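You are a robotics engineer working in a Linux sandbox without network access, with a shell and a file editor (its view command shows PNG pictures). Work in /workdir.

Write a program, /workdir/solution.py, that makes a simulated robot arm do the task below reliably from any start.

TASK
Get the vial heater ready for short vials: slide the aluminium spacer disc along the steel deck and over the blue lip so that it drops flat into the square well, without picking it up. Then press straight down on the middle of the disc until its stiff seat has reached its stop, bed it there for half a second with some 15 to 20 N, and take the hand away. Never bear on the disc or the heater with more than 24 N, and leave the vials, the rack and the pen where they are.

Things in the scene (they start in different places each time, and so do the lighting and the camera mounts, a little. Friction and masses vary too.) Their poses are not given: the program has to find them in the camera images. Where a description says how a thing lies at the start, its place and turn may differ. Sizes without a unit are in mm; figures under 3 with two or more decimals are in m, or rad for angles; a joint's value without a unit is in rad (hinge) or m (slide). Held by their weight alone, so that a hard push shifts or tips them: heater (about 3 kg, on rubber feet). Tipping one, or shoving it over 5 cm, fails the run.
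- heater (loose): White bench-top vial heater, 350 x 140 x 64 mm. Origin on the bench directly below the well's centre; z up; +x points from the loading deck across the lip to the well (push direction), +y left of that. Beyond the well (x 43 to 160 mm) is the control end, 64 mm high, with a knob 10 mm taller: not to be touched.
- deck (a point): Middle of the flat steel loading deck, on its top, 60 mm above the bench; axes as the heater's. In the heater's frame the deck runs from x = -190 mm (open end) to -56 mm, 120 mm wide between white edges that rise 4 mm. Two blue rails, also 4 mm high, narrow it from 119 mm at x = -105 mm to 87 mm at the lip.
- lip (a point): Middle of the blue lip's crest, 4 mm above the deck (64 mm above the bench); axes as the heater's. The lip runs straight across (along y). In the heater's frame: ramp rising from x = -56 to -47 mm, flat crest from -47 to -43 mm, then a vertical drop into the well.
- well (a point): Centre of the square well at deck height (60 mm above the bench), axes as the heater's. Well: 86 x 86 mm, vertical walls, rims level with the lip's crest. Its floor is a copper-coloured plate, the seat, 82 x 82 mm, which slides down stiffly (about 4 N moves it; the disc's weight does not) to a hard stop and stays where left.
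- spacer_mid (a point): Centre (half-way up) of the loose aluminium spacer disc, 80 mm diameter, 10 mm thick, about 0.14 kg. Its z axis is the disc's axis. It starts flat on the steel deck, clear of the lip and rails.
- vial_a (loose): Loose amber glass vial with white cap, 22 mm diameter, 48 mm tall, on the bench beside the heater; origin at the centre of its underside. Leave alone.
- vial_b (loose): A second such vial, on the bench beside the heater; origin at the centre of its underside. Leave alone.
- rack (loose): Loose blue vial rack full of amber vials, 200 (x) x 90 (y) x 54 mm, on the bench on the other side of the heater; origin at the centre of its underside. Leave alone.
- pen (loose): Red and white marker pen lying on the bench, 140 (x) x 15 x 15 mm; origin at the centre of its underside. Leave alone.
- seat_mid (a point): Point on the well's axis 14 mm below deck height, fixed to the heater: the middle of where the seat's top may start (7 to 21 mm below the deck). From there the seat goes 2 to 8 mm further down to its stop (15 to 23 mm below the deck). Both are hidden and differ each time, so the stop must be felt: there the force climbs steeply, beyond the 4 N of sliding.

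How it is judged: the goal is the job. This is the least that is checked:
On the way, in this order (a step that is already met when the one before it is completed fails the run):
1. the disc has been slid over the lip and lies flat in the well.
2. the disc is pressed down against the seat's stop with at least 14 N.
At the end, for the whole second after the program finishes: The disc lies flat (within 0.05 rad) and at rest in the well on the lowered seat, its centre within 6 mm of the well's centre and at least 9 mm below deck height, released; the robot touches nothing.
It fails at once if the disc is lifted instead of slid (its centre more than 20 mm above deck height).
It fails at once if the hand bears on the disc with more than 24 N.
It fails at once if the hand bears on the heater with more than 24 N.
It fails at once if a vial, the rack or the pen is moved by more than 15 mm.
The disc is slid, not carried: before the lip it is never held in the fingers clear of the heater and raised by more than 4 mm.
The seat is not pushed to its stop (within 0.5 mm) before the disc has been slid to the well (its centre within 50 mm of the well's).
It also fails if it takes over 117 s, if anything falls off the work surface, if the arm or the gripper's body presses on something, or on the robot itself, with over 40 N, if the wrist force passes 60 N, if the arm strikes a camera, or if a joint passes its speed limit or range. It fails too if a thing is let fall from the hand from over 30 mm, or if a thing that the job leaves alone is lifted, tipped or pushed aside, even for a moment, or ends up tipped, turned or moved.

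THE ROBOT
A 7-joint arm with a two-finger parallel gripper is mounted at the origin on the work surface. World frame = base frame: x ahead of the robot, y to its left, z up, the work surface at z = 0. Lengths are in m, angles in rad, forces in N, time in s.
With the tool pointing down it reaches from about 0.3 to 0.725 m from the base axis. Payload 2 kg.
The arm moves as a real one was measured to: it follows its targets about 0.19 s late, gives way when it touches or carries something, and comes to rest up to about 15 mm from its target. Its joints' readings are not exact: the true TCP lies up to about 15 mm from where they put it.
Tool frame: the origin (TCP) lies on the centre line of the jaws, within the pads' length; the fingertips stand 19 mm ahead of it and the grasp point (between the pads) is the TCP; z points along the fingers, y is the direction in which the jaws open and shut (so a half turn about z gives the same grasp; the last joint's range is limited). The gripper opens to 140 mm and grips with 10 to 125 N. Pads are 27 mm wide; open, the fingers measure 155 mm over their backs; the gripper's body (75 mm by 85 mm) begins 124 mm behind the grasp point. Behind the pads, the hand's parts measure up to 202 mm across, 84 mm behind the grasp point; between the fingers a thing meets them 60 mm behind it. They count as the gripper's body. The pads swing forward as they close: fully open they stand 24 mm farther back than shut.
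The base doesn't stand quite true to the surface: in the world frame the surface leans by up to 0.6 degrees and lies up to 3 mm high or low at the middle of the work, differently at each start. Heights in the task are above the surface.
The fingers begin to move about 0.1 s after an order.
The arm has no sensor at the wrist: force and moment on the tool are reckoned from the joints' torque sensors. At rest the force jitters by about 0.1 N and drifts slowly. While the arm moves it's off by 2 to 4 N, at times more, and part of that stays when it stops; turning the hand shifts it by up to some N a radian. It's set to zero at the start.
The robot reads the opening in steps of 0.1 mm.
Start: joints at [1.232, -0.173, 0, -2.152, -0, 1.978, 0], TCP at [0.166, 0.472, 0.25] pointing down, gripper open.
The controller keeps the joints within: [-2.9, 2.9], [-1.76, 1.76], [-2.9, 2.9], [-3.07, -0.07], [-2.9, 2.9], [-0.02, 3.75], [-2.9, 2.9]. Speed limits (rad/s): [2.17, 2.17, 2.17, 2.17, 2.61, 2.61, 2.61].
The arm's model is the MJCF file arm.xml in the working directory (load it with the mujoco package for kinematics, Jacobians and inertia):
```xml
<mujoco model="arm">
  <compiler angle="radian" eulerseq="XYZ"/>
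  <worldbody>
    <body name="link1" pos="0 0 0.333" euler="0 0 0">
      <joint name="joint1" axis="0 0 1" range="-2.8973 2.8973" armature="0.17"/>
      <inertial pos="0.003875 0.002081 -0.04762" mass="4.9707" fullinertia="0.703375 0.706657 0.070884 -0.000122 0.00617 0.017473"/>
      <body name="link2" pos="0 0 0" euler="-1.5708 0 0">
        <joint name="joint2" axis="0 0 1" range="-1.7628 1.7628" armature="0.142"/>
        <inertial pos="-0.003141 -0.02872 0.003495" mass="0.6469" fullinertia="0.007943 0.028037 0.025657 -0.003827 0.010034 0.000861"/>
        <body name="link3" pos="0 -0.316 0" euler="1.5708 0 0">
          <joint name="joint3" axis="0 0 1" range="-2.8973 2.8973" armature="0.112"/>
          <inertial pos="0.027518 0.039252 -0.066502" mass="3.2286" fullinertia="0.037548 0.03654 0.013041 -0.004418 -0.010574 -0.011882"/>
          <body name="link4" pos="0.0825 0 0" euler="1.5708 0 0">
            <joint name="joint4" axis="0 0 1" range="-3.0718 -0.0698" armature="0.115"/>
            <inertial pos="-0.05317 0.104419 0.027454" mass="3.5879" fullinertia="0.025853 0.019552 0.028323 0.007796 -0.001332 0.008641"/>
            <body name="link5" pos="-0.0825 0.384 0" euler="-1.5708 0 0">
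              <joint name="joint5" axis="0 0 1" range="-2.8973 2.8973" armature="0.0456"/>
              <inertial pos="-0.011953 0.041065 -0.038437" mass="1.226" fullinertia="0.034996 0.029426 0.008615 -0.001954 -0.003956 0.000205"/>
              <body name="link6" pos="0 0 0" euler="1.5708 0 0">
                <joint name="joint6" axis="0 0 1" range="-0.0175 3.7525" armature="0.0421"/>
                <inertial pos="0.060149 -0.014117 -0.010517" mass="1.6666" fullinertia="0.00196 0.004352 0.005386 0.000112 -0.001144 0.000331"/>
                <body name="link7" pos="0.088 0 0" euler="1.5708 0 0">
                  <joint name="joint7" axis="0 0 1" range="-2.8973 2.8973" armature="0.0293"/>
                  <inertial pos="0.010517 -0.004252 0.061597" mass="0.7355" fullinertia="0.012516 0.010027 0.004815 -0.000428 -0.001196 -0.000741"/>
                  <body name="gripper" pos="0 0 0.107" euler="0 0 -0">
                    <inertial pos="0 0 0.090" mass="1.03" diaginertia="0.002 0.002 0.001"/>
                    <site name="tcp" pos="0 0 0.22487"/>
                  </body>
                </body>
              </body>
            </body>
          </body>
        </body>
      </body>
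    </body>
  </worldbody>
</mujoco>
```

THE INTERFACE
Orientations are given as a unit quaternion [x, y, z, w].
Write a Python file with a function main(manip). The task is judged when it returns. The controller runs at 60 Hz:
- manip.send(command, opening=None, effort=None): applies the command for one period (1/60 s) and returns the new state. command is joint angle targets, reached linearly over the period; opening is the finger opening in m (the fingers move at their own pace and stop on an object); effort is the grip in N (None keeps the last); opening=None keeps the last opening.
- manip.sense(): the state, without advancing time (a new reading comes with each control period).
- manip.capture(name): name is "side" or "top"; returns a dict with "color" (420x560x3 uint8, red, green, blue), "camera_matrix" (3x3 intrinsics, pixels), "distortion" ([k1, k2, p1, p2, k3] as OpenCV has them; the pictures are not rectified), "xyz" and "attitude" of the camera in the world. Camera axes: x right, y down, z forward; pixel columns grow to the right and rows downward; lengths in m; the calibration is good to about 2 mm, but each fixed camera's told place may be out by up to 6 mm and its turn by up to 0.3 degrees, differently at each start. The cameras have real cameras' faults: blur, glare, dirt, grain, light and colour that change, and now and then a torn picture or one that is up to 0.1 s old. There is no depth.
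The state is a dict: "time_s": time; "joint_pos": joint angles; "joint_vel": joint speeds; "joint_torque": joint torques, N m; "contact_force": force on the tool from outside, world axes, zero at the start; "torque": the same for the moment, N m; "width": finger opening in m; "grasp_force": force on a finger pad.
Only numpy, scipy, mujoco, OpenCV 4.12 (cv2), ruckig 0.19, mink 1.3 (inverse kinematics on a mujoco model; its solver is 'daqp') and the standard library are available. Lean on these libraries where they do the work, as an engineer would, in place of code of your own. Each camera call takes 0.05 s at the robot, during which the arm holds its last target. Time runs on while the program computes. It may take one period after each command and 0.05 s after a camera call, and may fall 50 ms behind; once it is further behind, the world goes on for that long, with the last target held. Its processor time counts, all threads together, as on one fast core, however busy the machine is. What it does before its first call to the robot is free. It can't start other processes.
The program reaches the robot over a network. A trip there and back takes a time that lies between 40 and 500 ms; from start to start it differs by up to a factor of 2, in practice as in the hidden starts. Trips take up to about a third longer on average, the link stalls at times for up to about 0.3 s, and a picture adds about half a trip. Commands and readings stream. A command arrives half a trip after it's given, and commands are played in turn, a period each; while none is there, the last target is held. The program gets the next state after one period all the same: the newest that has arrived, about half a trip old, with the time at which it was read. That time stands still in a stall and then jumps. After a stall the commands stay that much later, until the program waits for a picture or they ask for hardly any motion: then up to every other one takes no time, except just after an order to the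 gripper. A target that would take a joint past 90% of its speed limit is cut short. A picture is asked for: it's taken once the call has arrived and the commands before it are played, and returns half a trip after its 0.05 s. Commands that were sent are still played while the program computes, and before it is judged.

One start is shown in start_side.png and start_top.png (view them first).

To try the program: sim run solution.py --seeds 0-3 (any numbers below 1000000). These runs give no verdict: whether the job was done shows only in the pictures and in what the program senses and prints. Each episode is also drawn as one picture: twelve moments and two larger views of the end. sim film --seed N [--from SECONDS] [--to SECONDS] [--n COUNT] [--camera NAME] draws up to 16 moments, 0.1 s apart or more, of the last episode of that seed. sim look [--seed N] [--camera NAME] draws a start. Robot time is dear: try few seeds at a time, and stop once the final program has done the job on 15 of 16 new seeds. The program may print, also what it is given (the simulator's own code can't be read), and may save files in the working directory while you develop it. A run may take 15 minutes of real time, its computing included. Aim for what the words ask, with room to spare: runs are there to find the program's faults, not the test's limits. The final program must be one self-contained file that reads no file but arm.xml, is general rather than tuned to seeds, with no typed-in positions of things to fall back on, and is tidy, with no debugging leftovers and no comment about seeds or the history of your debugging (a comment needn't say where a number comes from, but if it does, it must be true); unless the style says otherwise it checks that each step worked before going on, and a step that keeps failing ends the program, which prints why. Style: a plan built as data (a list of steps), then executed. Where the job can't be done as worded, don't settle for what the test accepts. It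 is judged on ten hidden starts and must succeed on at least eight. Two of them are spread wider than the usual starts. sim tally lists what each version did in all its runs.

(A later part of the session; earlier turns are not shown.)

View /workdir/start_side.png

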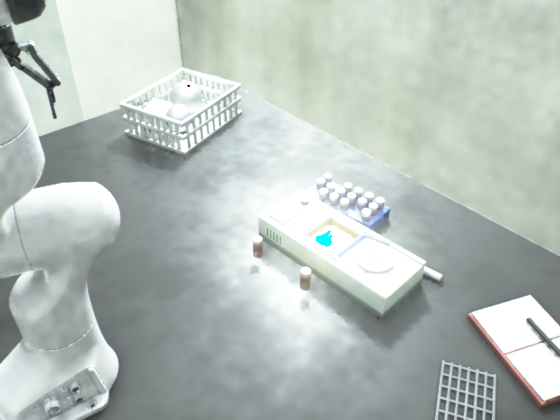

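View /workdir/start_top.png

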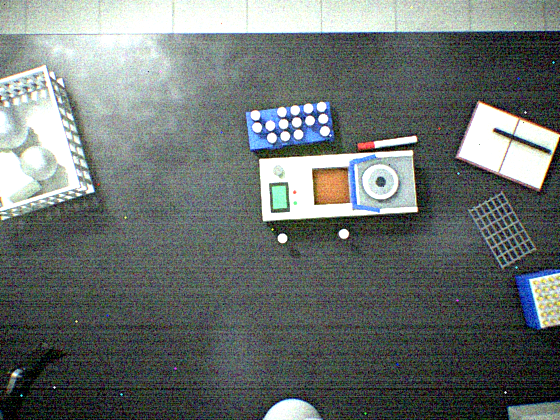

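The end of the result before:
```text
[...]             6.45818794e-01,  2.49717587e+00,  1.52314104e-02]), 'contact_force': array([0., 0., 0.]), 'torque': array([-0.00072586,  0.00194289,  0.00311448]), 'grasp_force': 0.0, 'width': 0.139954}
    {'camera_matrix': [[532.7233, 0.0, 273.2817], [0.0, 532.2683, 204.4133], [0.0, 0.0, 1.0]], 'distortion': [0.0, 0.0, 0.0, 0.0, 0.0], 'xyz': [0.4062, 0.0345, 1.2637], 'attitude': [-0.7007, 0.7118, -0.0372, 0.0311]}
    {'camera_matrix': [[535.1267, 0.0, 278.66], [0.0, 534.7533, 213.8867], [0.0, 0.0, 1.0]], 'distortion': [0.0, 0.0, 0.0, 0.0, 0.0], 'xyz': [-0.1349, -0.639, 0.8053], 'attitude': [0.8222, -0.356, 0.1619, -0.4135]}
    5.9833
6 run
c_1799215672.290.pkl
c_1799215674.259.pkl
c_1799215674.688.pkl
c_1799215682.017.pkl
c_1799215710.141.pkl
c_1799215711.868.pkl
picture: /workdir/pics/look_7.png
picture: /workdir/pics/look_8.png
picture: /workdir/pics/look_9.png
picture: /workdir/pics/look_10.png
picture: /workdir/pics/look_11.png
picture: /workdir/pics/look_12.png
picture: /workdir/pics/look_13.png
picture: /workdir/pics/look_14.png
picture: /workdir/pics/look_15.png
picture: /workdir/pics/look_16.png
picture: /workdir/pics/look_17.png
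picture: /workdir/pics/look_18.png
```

```bash
cd /workdir; python -c "
import cv2,numpy as np,pickle,glob
ims=[cv2.imread(f'pics/look_{i}.png') for i in range(7,19)]
cv2.imwrite('m.png',np.vstack([np.hstack(ims[i:i+3]) for i in (0,3,6,9)]))
o=[]
for f in sorted(glob.glob('data/c_*')):
    d=pickle.load(open(f,'rb'))
    im=np.mean([c['color'] for c in d['top']],0).astype(np.uint8)[...,::-1]
    o.append(cv2.resize(im[80:300,190:470],None,fx=2.5,fy=2.5,interpolation=cv2.INTER_CUBIC))
cv2.imwrite('m2.png',np.vstack([np.hstack(o[i:i+2]) for i in (0,2,4)]))
"
```

View /workdir/m.png

View /workdir/m2.png

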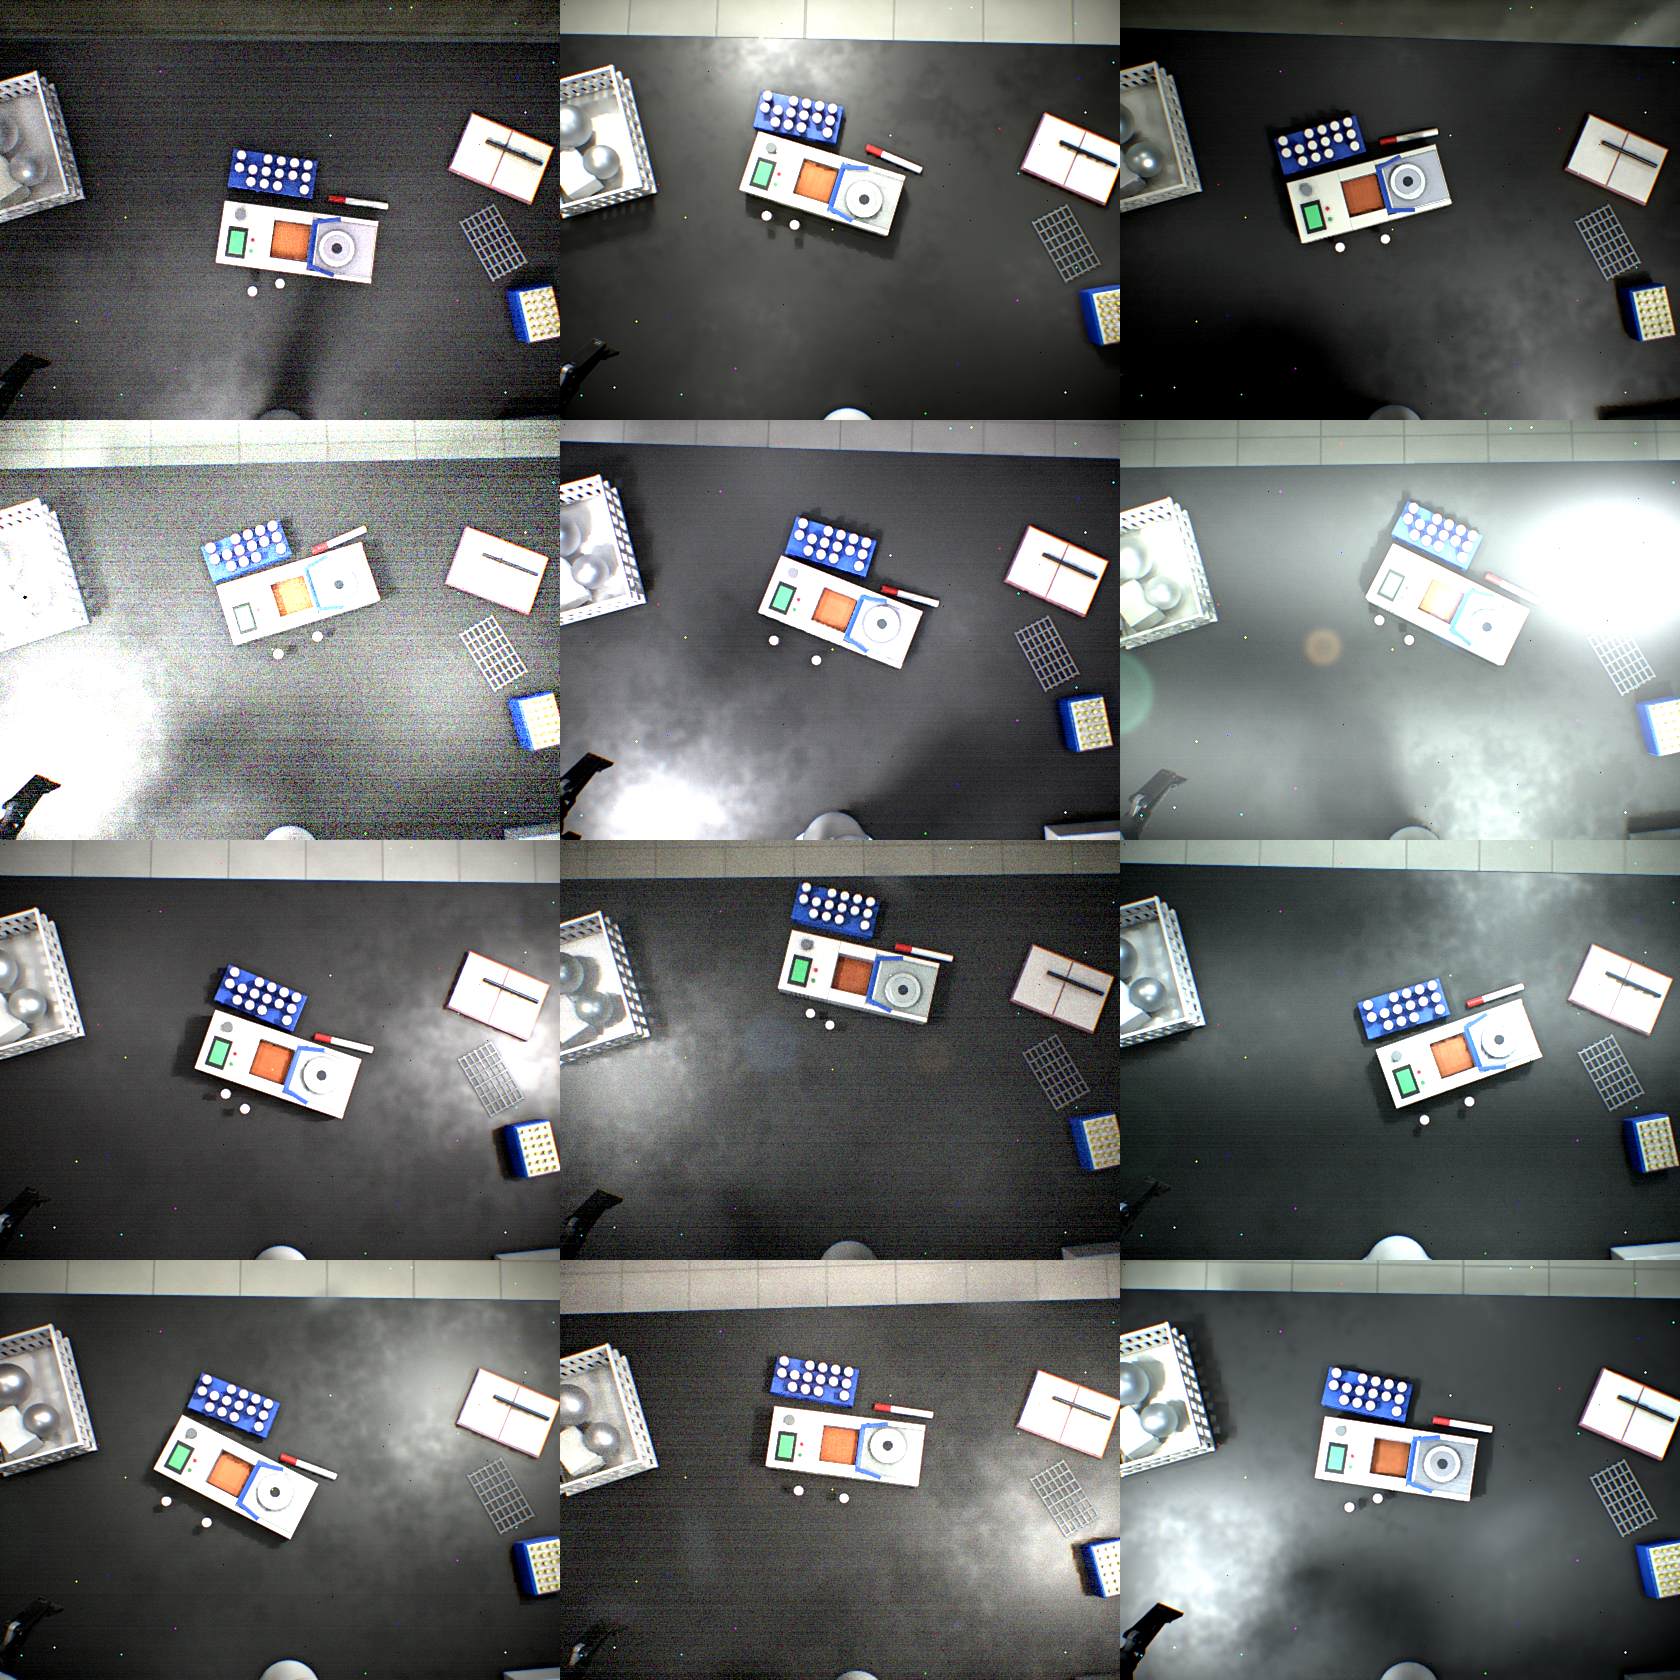

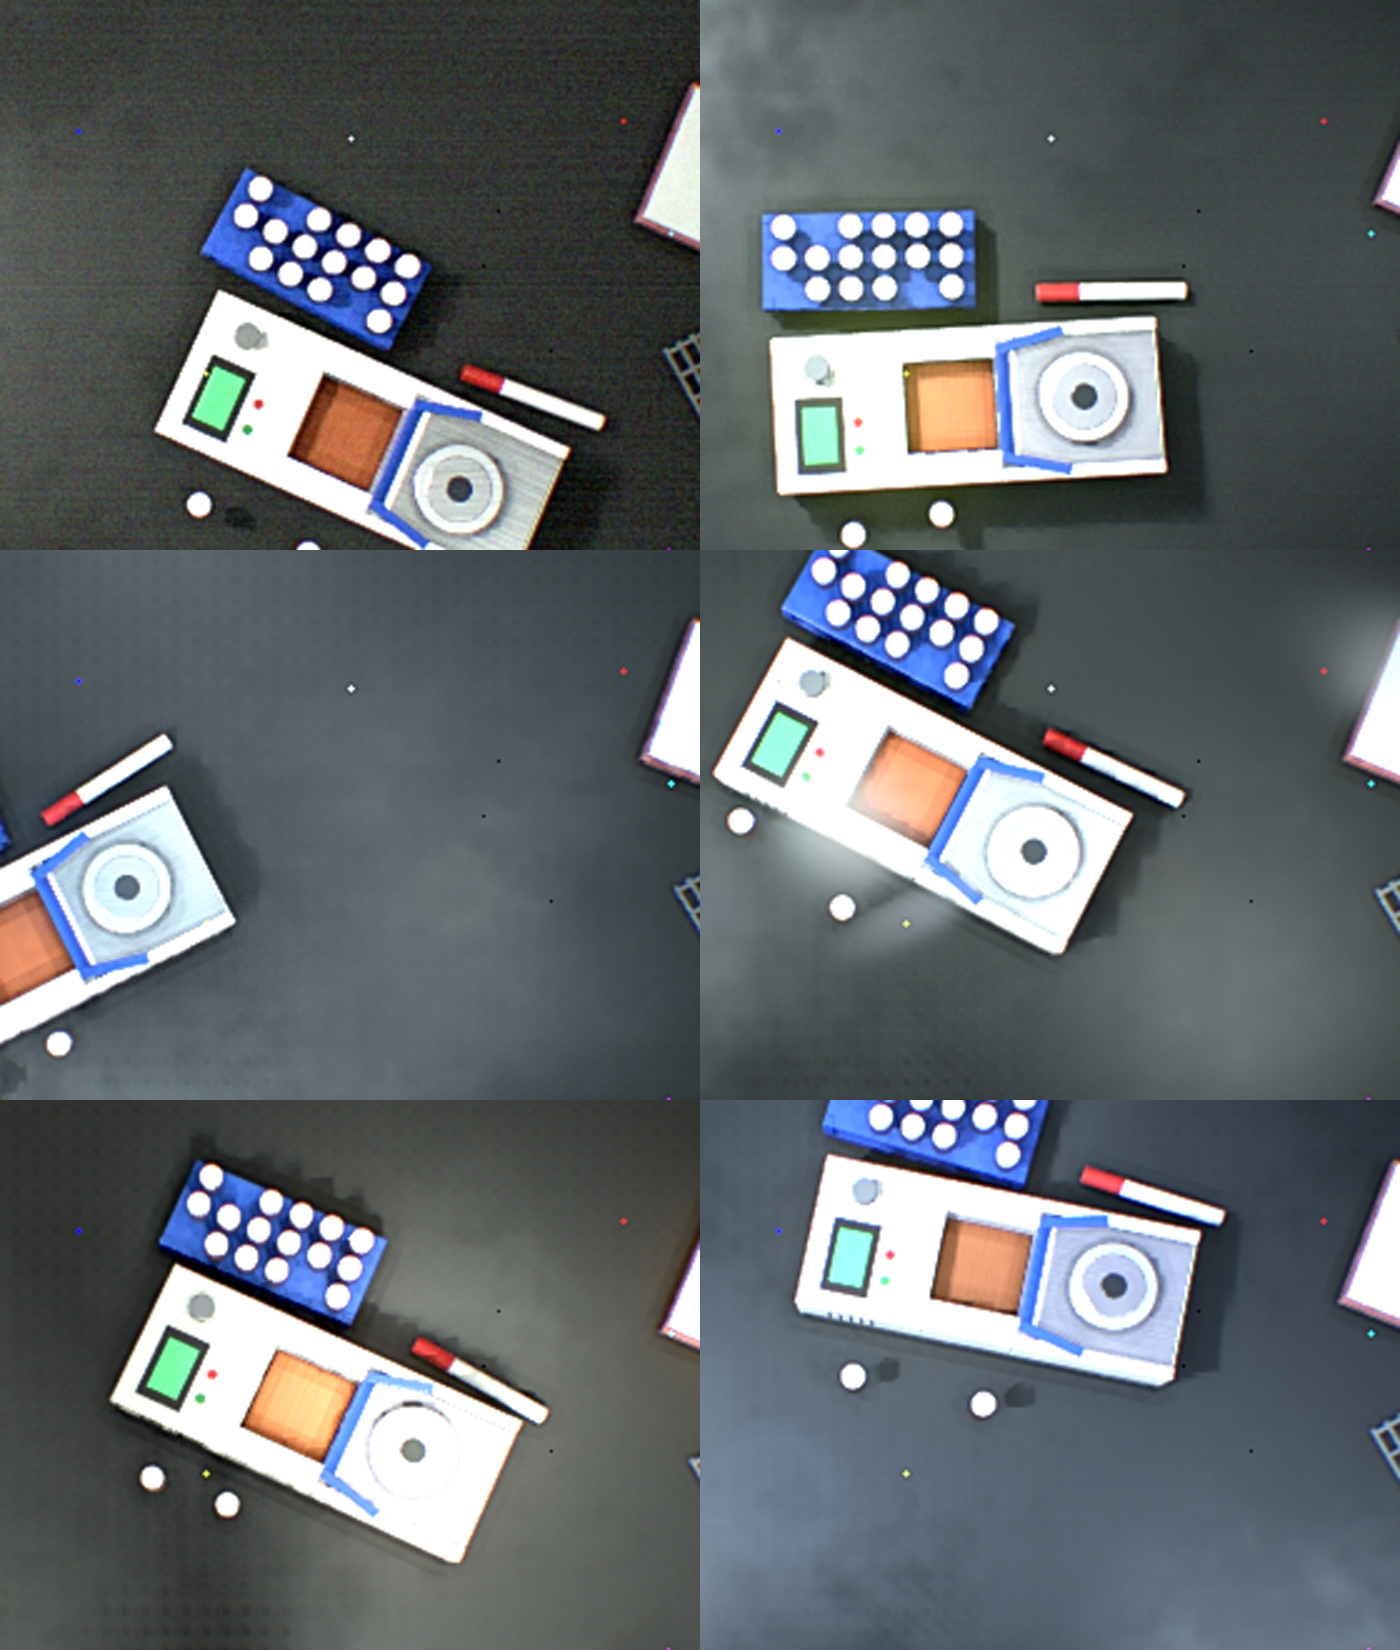

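```bash
cd /workdir; cat > p0.py <<'E'
import cv2,numpy as np,pickle,glob
from scipy.spatial.transform import Rotation as R
from scipy.optimize import minimize
def proj(c,P):
    Q=(P-np.array(c['xyz']))@R.from_quat(c['attitude']).as_matrix()
    return (Q/Q[...,2:])@np.array(c['camera_matrix']).T[:,:2]
def warp(im,c,pose,xs,ys,z):
    X,Y=np.meshgrid(xs,ys);co,si=np.cos(pose[2]),np.sin(pose[2])
    P=np.stack([pose[0]+co*X-si*Y,pose[1]+si*X+co*Y,0*X+z],-1)
    return cv2.remap(im,proj(c,P).astype(np.float32),None,cv2.INTER_CUBIC)
o=[]
for f in sorted(glob.glob('data/c_*')):
    d=pickle.load(open(f,'rb'));c=d['top'][0]
    im=np.mean([c['color'] for c in d['top']],0).astype(np.float32)
    xs=np.arange(.2,.9,.001);ys=np.arange(-.45,.45,.001)
    w=warp(im,c,(0,0,0),xs,ys,.064)
    m=(w.min(2)>150).astype(np.uint8)
    cs,_=cv2.findContours(m,cv2.RETR_EXTERNAL,cv2.CHAIN_APPROX_NONE)
    rs=[cv2.minAreaRect(k) for k in cs]; r=min(rs,key=lambda r:abs(max(r[1])-350)+abs(min(r[1])-140))
    a=np.radians(r[2]+(0 if r[1][0]>r[1][1] else 90))%np.pi
    p=[.2+r[0][0]/1e3+.015*np.cos(a),-.45+r[0][1]/1e3+.015*np.sin(a),a];print(r,p)
    o.append(warp(im,c,p,np.arange(-.21,.18,.00025),np.arange(.09,-.09,-.00025),.064))
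a=np.mean(o,0).clip(0,255).astype(np.uint8)[...,::-1].copy()
b=o[1].clip(0,255).astype(np.uint8)[...,::-1].copy()
for x in range(-200,180,20):
    cv2.line(a,((x+210)*4,0),((x+210)*4,720),(0,0,255),1);cv2.putText(a,str(x),((x+210)*4,12),0,.45,(0,255,255))
for y in range(-80,90,20):
    cv2.line(a,(0,(90-y)*4),(1560,(90-y)*4),(0,0,255),1);cv2.putText(a,str(y),(0,(90-y)*4),0,.45,(0,255,255))
cv2.imwrite('m.png',np.vstack([a,b]))
E
python p0.py
```

View /workdir/m.png

```text
((222.96426391601562, 330.667724609375), (350.8789367675781, 142.22560119628906), 66.50143432617188) [np.float64(0.4289451555867224), np.float64(-0.10557622454660479), np.float64(1.160668986290476)]
((230.35702514648438, 441.0965270996094), (142.69387817382812, 352.2763671875), 4.635463237762451) [np.float64(0.4291447871643484), np.float64(0.00604746282533126), np.float64(1.6517004226490082)]
((261.6416320800781, 650.308349609375), (143.69273376464844, 352.1597900390625), 25.667327880859375) [np.float64(0.45514445426749744), np.float64(0.21382821205215558), np.float64(2.0187757085048315)]
((381.963623046875, 465.1836242675781), (353.4779968261719, 175.88465881347656), 62.05331039428711) [np.float64(0.5889933704705862), np.float64(0.028434384666846738), np.float64(1.0830345781423307)]
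((336.1250305175781, 392.31756591796875), (350.9977111816406, 145.7021026611328), 65.75079345703125) [np.float64(0.5422856239089922), np.float64(-0.044005918112469934), np.float64(1.1475678316239402)]
((451.6510925292969, 390.38751220703125), (351.53643798828125, 149.0326385498047), 77.29288482666016) [np.float64(0.6549506027442017), np.float64(-0.04497987926469399), np.float64(1.3490153285899864)]
```

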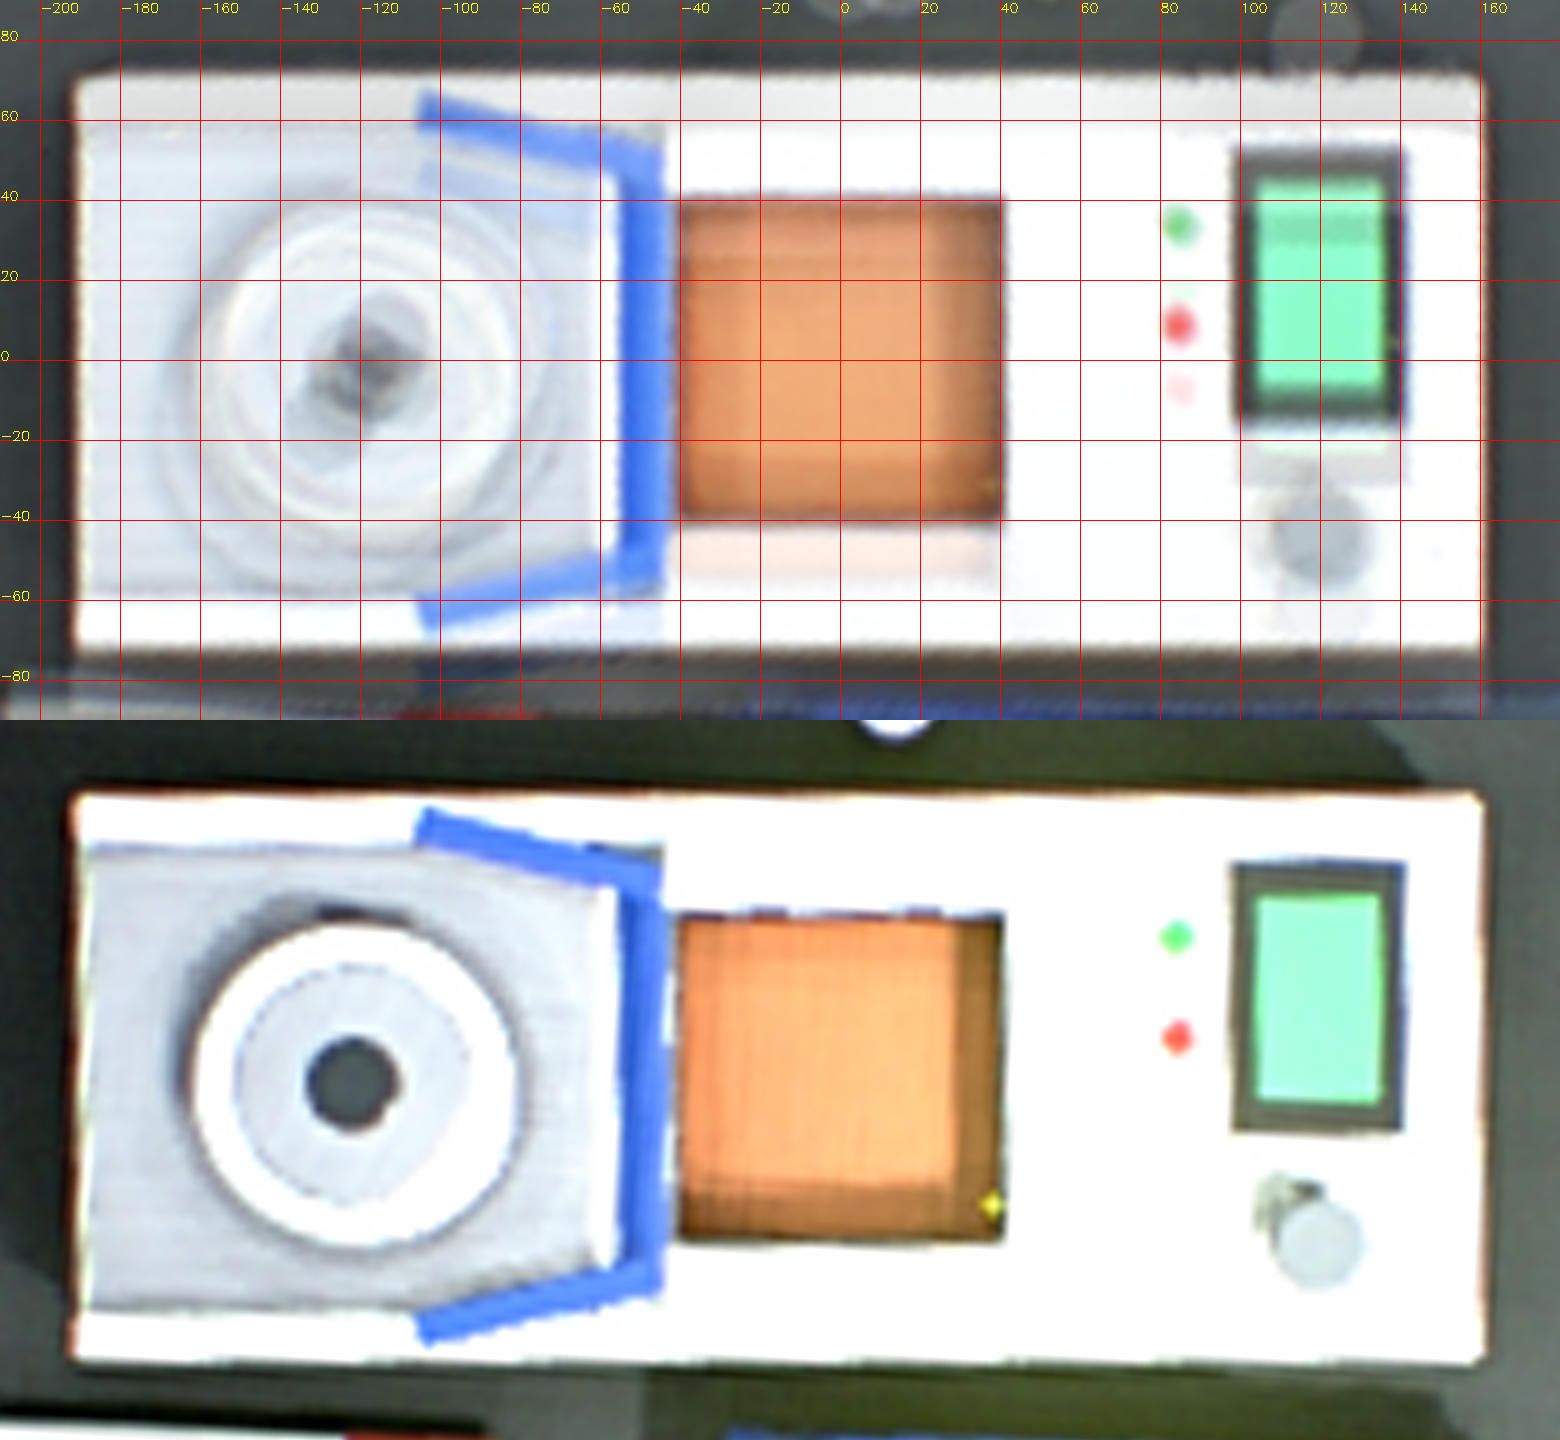

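```bash
cd /workdir; cat > vis.py <<'E'
import cv2
import numpy as np
from scipy.spatial.transform import Rotation
from scipy.optimize import minimize
MM = 1e-3
DECK_Z, RIM_Z = 60*MM, 64*MM
DISC_R, DISC_H, MARK_R = 40*MM, 10*MM, 12*MM

class Frame:
    """A level frame on the bench: origin (x, y) and heading."""
    def __init__(self, x=0.0, y=0.0, yaw=0.0):
        self.origin = np.array([x, y, 0.0])
        self.yaw = yaw
        self.axes = Rotation.from_euler("z", yaw).as_matrix()
    def to_world(self, p):
        return np.asarray(p) @ self.axes.T + self.origin
    def to_local(self, p):
        return (np.asarray(p) - self.origin) @ self.axes

class View:
    def __init__(self, shots):
        shot = shots[0]
        self.image = np.median([s["color"] for s in shots], axis=0).astype(np.float32)
        self.matrix = np.array(shot["camera_matrix"], float)
        self.distortion = np.array(shot["distortion"], float)
        self.position = np.array(shot["xyz"], float)
        self.axes = Rotation.from_quat(shot["attitude"]).as_matrix()
    def project(self, p):
        q = (p - self.position) @ self.axes
        return (q / q[..., 2:]) @ self.matrix[:2].T
    def plan(self, frame, grid, z):
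        x, y = np.meshgrid(grid.xs, grid.ys)
        px = self.project(frame.to_world(np.dstack([x, y, np.full_like(x, z)])))
        return cv2.remap(self.image, px.astype(np.float32), None, cv2.INTER_LINEAR, borderMode=cv2.BORDER_REPLICATE)

class Grid:
    def __init__(self, x0, x1, y0, y1, step):
        self.step = step
        self.corner = np.array([x0, y0])
        self.xs = np.arange(x0, x1 + step / 2, step)
        self.ys = np.arange(y0, y1 + step / 2, step)
    def paint(self, shapes, background):
        fine = 4
        canvas = np.empty((len(self.ys) * fine, len(self.xs) * fine, 3), np.uint8)
        canvas[:] = background
        for outline, colour in shapes:
            px = ((outline - self.corner) / self.step + 0.5) * fine - 0.5
            cv2.fillPoly(canvas, [np.round(px * 16).astype(np.int32)], colour, shift=4)
        return cv2.resize(canvas, None, fx=1 / fine, fy=1 / fine, interpolation=cv2.INTER_AREA).astype(np.float32)

def rect(x0, x1, y0, y1, z):
    return np.array([[x0, y0, z], [x1, y0, z], [x1, y1, z], [x0, y1, z]]) * MM

WHITE, STEEL, BLUE, COPPER = (240, 240, 240), (215, 215, 220), (70, 110, 230), (215, 130, 85)
DARK, GREEN = (70, 70, 70), (130, 235, 175)
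def heater_faces():
    faces = [(rect(-190, 160, -70, 70, 64), WHITE), (rect(-190, -56, -60, 60, 62), STEEL),
             (rect(-43, 43, -43, 43, 64), COPPER),
             (rect(98, 142, -16, 54, 65), DARK), (rect(104, 136, -8, 46, 65), GREEN),
             (np.array([[-56, -48, 60], [-43, -48, 64], [-43, 48, 64], [-56, 48, 60]]) * MM, BLUE)]
    for side in (1, -1):
        rail = np.array([[-106, 59, 64], [-46, 43, 64], [-43.5, 52, 64], [-103.5, 68, 64]]) * [MM, side * MM, MM]
        faces.append((rail, BLUE))
        faces.append((np.vstack([rail[:2], rail[1::-1] - [0, 0, 4 * MM]]), BLUE))
    return faces

def seen_on_plane(points, eye, z):
    return (eye + (points - eye) * ((z - eye[2]) / (points[:, 2:] - eye[2])))[:, :2]

def bandpass(im, step, fine=2*MM, coarse=10*MM):
    return cv2.GaussianBlur(im, None, fine / step) - cv2.GaussianBlur(im, None, coarse / step)

def features(im, step):
    b = bandpass(im, step)
    grey = b.mean(2, keepdims=True)
    b = b - 0.5 * grey
    power = cv2.GaussianBlur((b * b).sum(2), None, 15 * MM / step)
    return b / np.sqrt(power + 25.0)[..., None]

def search_heater(view):
    step = 5 * MM
    bench = Grid(0.15, 0.95, -0.55, 0.55, step)
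    plan = features(cv2.resize(view.plan(Frame(), Grid(0.15-step/4, 0.95+step/4, -0.55-step/4, 0.55+step/4, step/2), RIM_Z), None, fx=.5, fy=.5, interpolation=cv2.INTER_AREA), step)
    patch = Grid(-0.2, 0.2, -0.2, 0.2, step)
    best = (-np.inf, None)
    for yaw in np.radians(np.arange(0, 360, 5)):
        turned = Frame(0, 0, yaw)
        model = features(patch.paint([(turned.to_world(f)[:, :2], c) for f, c in heater_faces()], DARK), step)
        _, score, _, at = cv2.minMaxLoc(cv2.matchTemplate(plan, model, cv2.TM_CCORR))
        if score > best[0]:
            best = (score, Frame(*(bench.corner + np.array(at) * step - patch.corner), yaw))
    return best[1]

def peak(scores):
    _, best, _, (i, j) = cv2.minMaxLoc(scores)
    at = np.array([i, j], float)
    for axis, (line, k) in enumerate(((scores[j], i), (scores[:, i], j))):
        if 0 < k < len(line) - 1:
            at[axis] += 0.5 * (line[k - 1] - line[k + 1]) / min(line[k - 1] - 2 * line[k] + line[k + 1], -1e-9)
    return at, best

def refine_heater(view, frame, reach=24):
    step = MM
    grid = Grid(-0.15, 0.19, -0.11, 0.11, step)
    x, y = np.meshgrid(grid.xs, grid.ys)
    parts = [(x > -0.112) & (x < -0.040) & (abs(y) < 0.066) & ((x > -0.064) | (abs(y) > 0.046)),
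             (x > 0.09) & (x < 0.15) & (y > -0.024) & (y < 0.062)]
    for _ in range(3):
        eye = frame.to_local(view.position)
        model = features(grid.paint([(seen_on_plane(f, eye, RIM_Z), c) for f, c in heater_faces()], DARK), step)
        plan = features(view.plan(frame, grid, RIM_Z), step)
        at, moved, quality = [], [], []
        for part in parts:
            i, j, w, h = cv2.boundingRect(part.astype(np.uint8))
            mask = part[j:j + h, i:i + w].astype(np.float32)
            scores = cv2.matchTemplate(plan[j - reach:j + h + reach, i - reach:i + w + reach], model[j:j + h, i:i + w], cv2.TM_CCORR_NORMED, mask=np.dstack([mask]*3))
            shift, score = peak(scores)
            at.append([x[part].mean(), y[part].mean()]); moved.append((shift - reach) * step); quality.append(score)
        turn = (moved[1][1] - moved[0][1]) / (at[1][0] - at[0][0])
        shift = [moved[0][0], moved[0][1] - turn * at[0][0], 0]
        frame = Frame(*frame.to_world(shift)[:2], frame.yaw + turn)
        reach = 5
    return frame, quality, moved

def find_disc(view, frame, z, x0=-0.18, x1=0.02):
    step = MM
    half = 0.022
    grid = Grid(x0 - half, x1 + half, -0.03 - half, 0.03 + half, step)
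    a = np.linspace(0, 2 * np.pi, 48, endpoint=False)
    mark = Grid(-half, half, -half, half, step).paint([(MARK_R * np.c_[np.cos(a), np.sin(a)], DARK)], WHITE)
    plan = view.plan(frame, grid, z).mean(2)
    at, score = peak(cv2.matchTemplate(plan, cv2.GaussianBlur(mark[..., 0], None, 1.5), cv2.TM_CCOEFF_NORMED))
    return grid.corner + half + at * step, score
E
cat > t1.py <<'E'
from vis import *
import pickle,glob,time
cv2.setNumThreads(1)
o=[];D=[pickle.load(open(f,'rb')) for f in sorted(glob.glob('data/c_*'))]
for f in [f'pics/look_{i}.png' for i in range(7,19)]+['start_top.png']:
    D.append({'top':[dict(D[0]['top'][0],color=cv2.imread(f)[...,::-1])]})
for d in D:
  v=View(d['top'][:3]);t=time.process_time();f=search_heater(v);t1=time.process_time()-t
  for n in d:
    v=View(d[n][:3]);t=time.process_time()
    f,q,m=refine_heater(v,f);p,s=find_disc(v,f,.07)
    print(n,np.round(f.origin[:2]*1e3,1),round(np.degrees(f.yaw),1),np.round(q,2),np.round(np.ravel(m)*1e3,1),np.round(p*1e3,1),round(s,2),round(t1,2),round(time.process_time()-t,2))
    g=Grid(-.2,.17,-.08,.08,MM);im=v.plan(f,g,RIM_Z).clip(0,255).astype(np.uint8)[...,::-1].copy()
    for P,_ in heater_faces(): cv2.polylines(im,[np.round((P[:,:2]-g.corner)*1e3).astype(np.int32)],True,(0,0,255))
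    cv2.circle(im,np.round((p-g.corner)*1e3).astype(int),40,(0,200,0));o.append(im)
o+=[0*im]*(-len(o)%4)
cv2.imwrite('m.png',np.vstack([np.hstack(o[i:i+4]) for i in range(0,len(o),4)]))
E
python t1.py
```

View /workdir/m.png

```text
top [ 428.1 -105.9] 66.8 [0.9  0.96] [-0.  -0.1 -0.3 -0. ] [-112.     5.3] 0.98 1.06 0.33
side [ 427.1 -101.7] 66.7 [0.9  0.91] [ 0.   0.   2.4 -0. ] [-112.3    4.8] 0.97 1.06 0.33
top [427.9   6.1] 94.9 [0.95 0.93] [ 0.   0.  -0.7 -0. ] [-121.6   -1.4] 0.98 1.1 0.34
side [425.    3.4] 95.1 [0.58 0.89] [ 0.  -0.  -0.6 -0. ] [-119.1   -0.8] 0.98 1.1 0.33
top [455.4 214.9] 115.9 [0.93 0.93] [-0.  -0.1 -0.5 -0. ] [-117.6   -1.7] 0.98 1.07 0.37
side [457.9 198.5] 115.2 [0.86 0.93] [ 0.   0.  -0.4  0. ] [-116.9   -2.4] 0.97 1.07 0.35
top [603.7  20.8] 62.4 [0.95 0.95] [-0.  -0.2  0.4  0. ] [-128.2    1.8] 0.99 1.1 0.34
side [595.4  18.5] 62.3 [0.87 0.9 ] [0.  0.  1.7 0. ] [-128.     0.7] 0.97 1.1 0.34
top [544.9 -43.5] 66.1 [0.91 0.97] [ 0.  -0.1 -0.8 -0. ] [-111.9   -2.6] 0.97 1.09 0.34
side [546.3 -42.5] 66.2 [0.9 0.9] [-0.  -0.   0.8  0. ] [-110.7   -4.1] 0.95 1.09 0.33
top [658.3 -45.4] 77.7 [0.91 0.93] [-0.  -0.2 -1.3 -0. ] [-122.    -2.4] 0.98 1.05 0.35
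side [660.5 -44.7] 77.2 [0.85 0.91] [-0.1  0.   3.  -0. ] [-122.2   -3.3] 0.98 1.05 0.34
top [454.6 -18.2] 83.4 [0.9  0.97] [ 0.   0.1  1.1 -0. ] [-105.8    3.4] 0.99 1.05 0.34
top [591.2  63.3] 74.1 [0.92 0.96] [-0.   0.1  1.4 -0. ] [-118.5    9.5] 0.99 1.08 0.35
top [558.3  93. ] 106.3 [0.87 0.96] [-0.  -0.1  0.9  0. ] [-108.3   -2.3] 0.99 1.14 0.36
top [607.3 -20.6] 108.6 [0.8  0.79] [ 0.   0.1  0.7 -0. ] [-109.5   10.7] 0.92 1.14 0.35
top [572.7  20.9] 69.5 [0.91 0.96] [ 0.   0.  -0.5 -0. ] [-113.9   -8.1] 0.98 1.15 0.35
top [595.7 -86.6] 64.9 [0.7 0.8] [ 0.   0.  -1.8  0. ] [-121.5   10.5] 0.94 1.18 0.37
top [498.   25.9] 72.4 [0.92 0.97] [-0.  -0.2  0.3  0. ] [-117.6   -6.2] 0.98 1.18 0.35
top [702.5 -19.3] 78.3 [0.89 0.96] [0.  0.1 0.4 0. ] [-122.6   11.4] 0.98 1.18 0.35
top [ 513.9 -114.2] 110.7 [0.89 0.97] [ 0.  -0.1  1.1  0. ] [-112.6    1.7] 0.98 1.16 0.36
top [515.4 122.1] 64.2 [0.95 0.95] [-0.   0.  -0.7  0. ] [-112.3   -8.2] 0.97 1.16 0.35
top [583.2  11.2] 83.8 [0.88 0.95] [ 0.   0.1 -1.   0. ] [-112.4  -11.6] 0.98 1.17 0.34
top [553.4  29.9] 82.7 [0.92 0.96] [-0.  -0.2  1.6  0. ] [-120.5   -2.3] 0.98 1.14 0.34
top [ 582.9 -111.6] 94.7 [0.89 0.96] [ 0.  0.  2. -0.] [-113.2   -1.5] 0.97 1.14 0.33
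```

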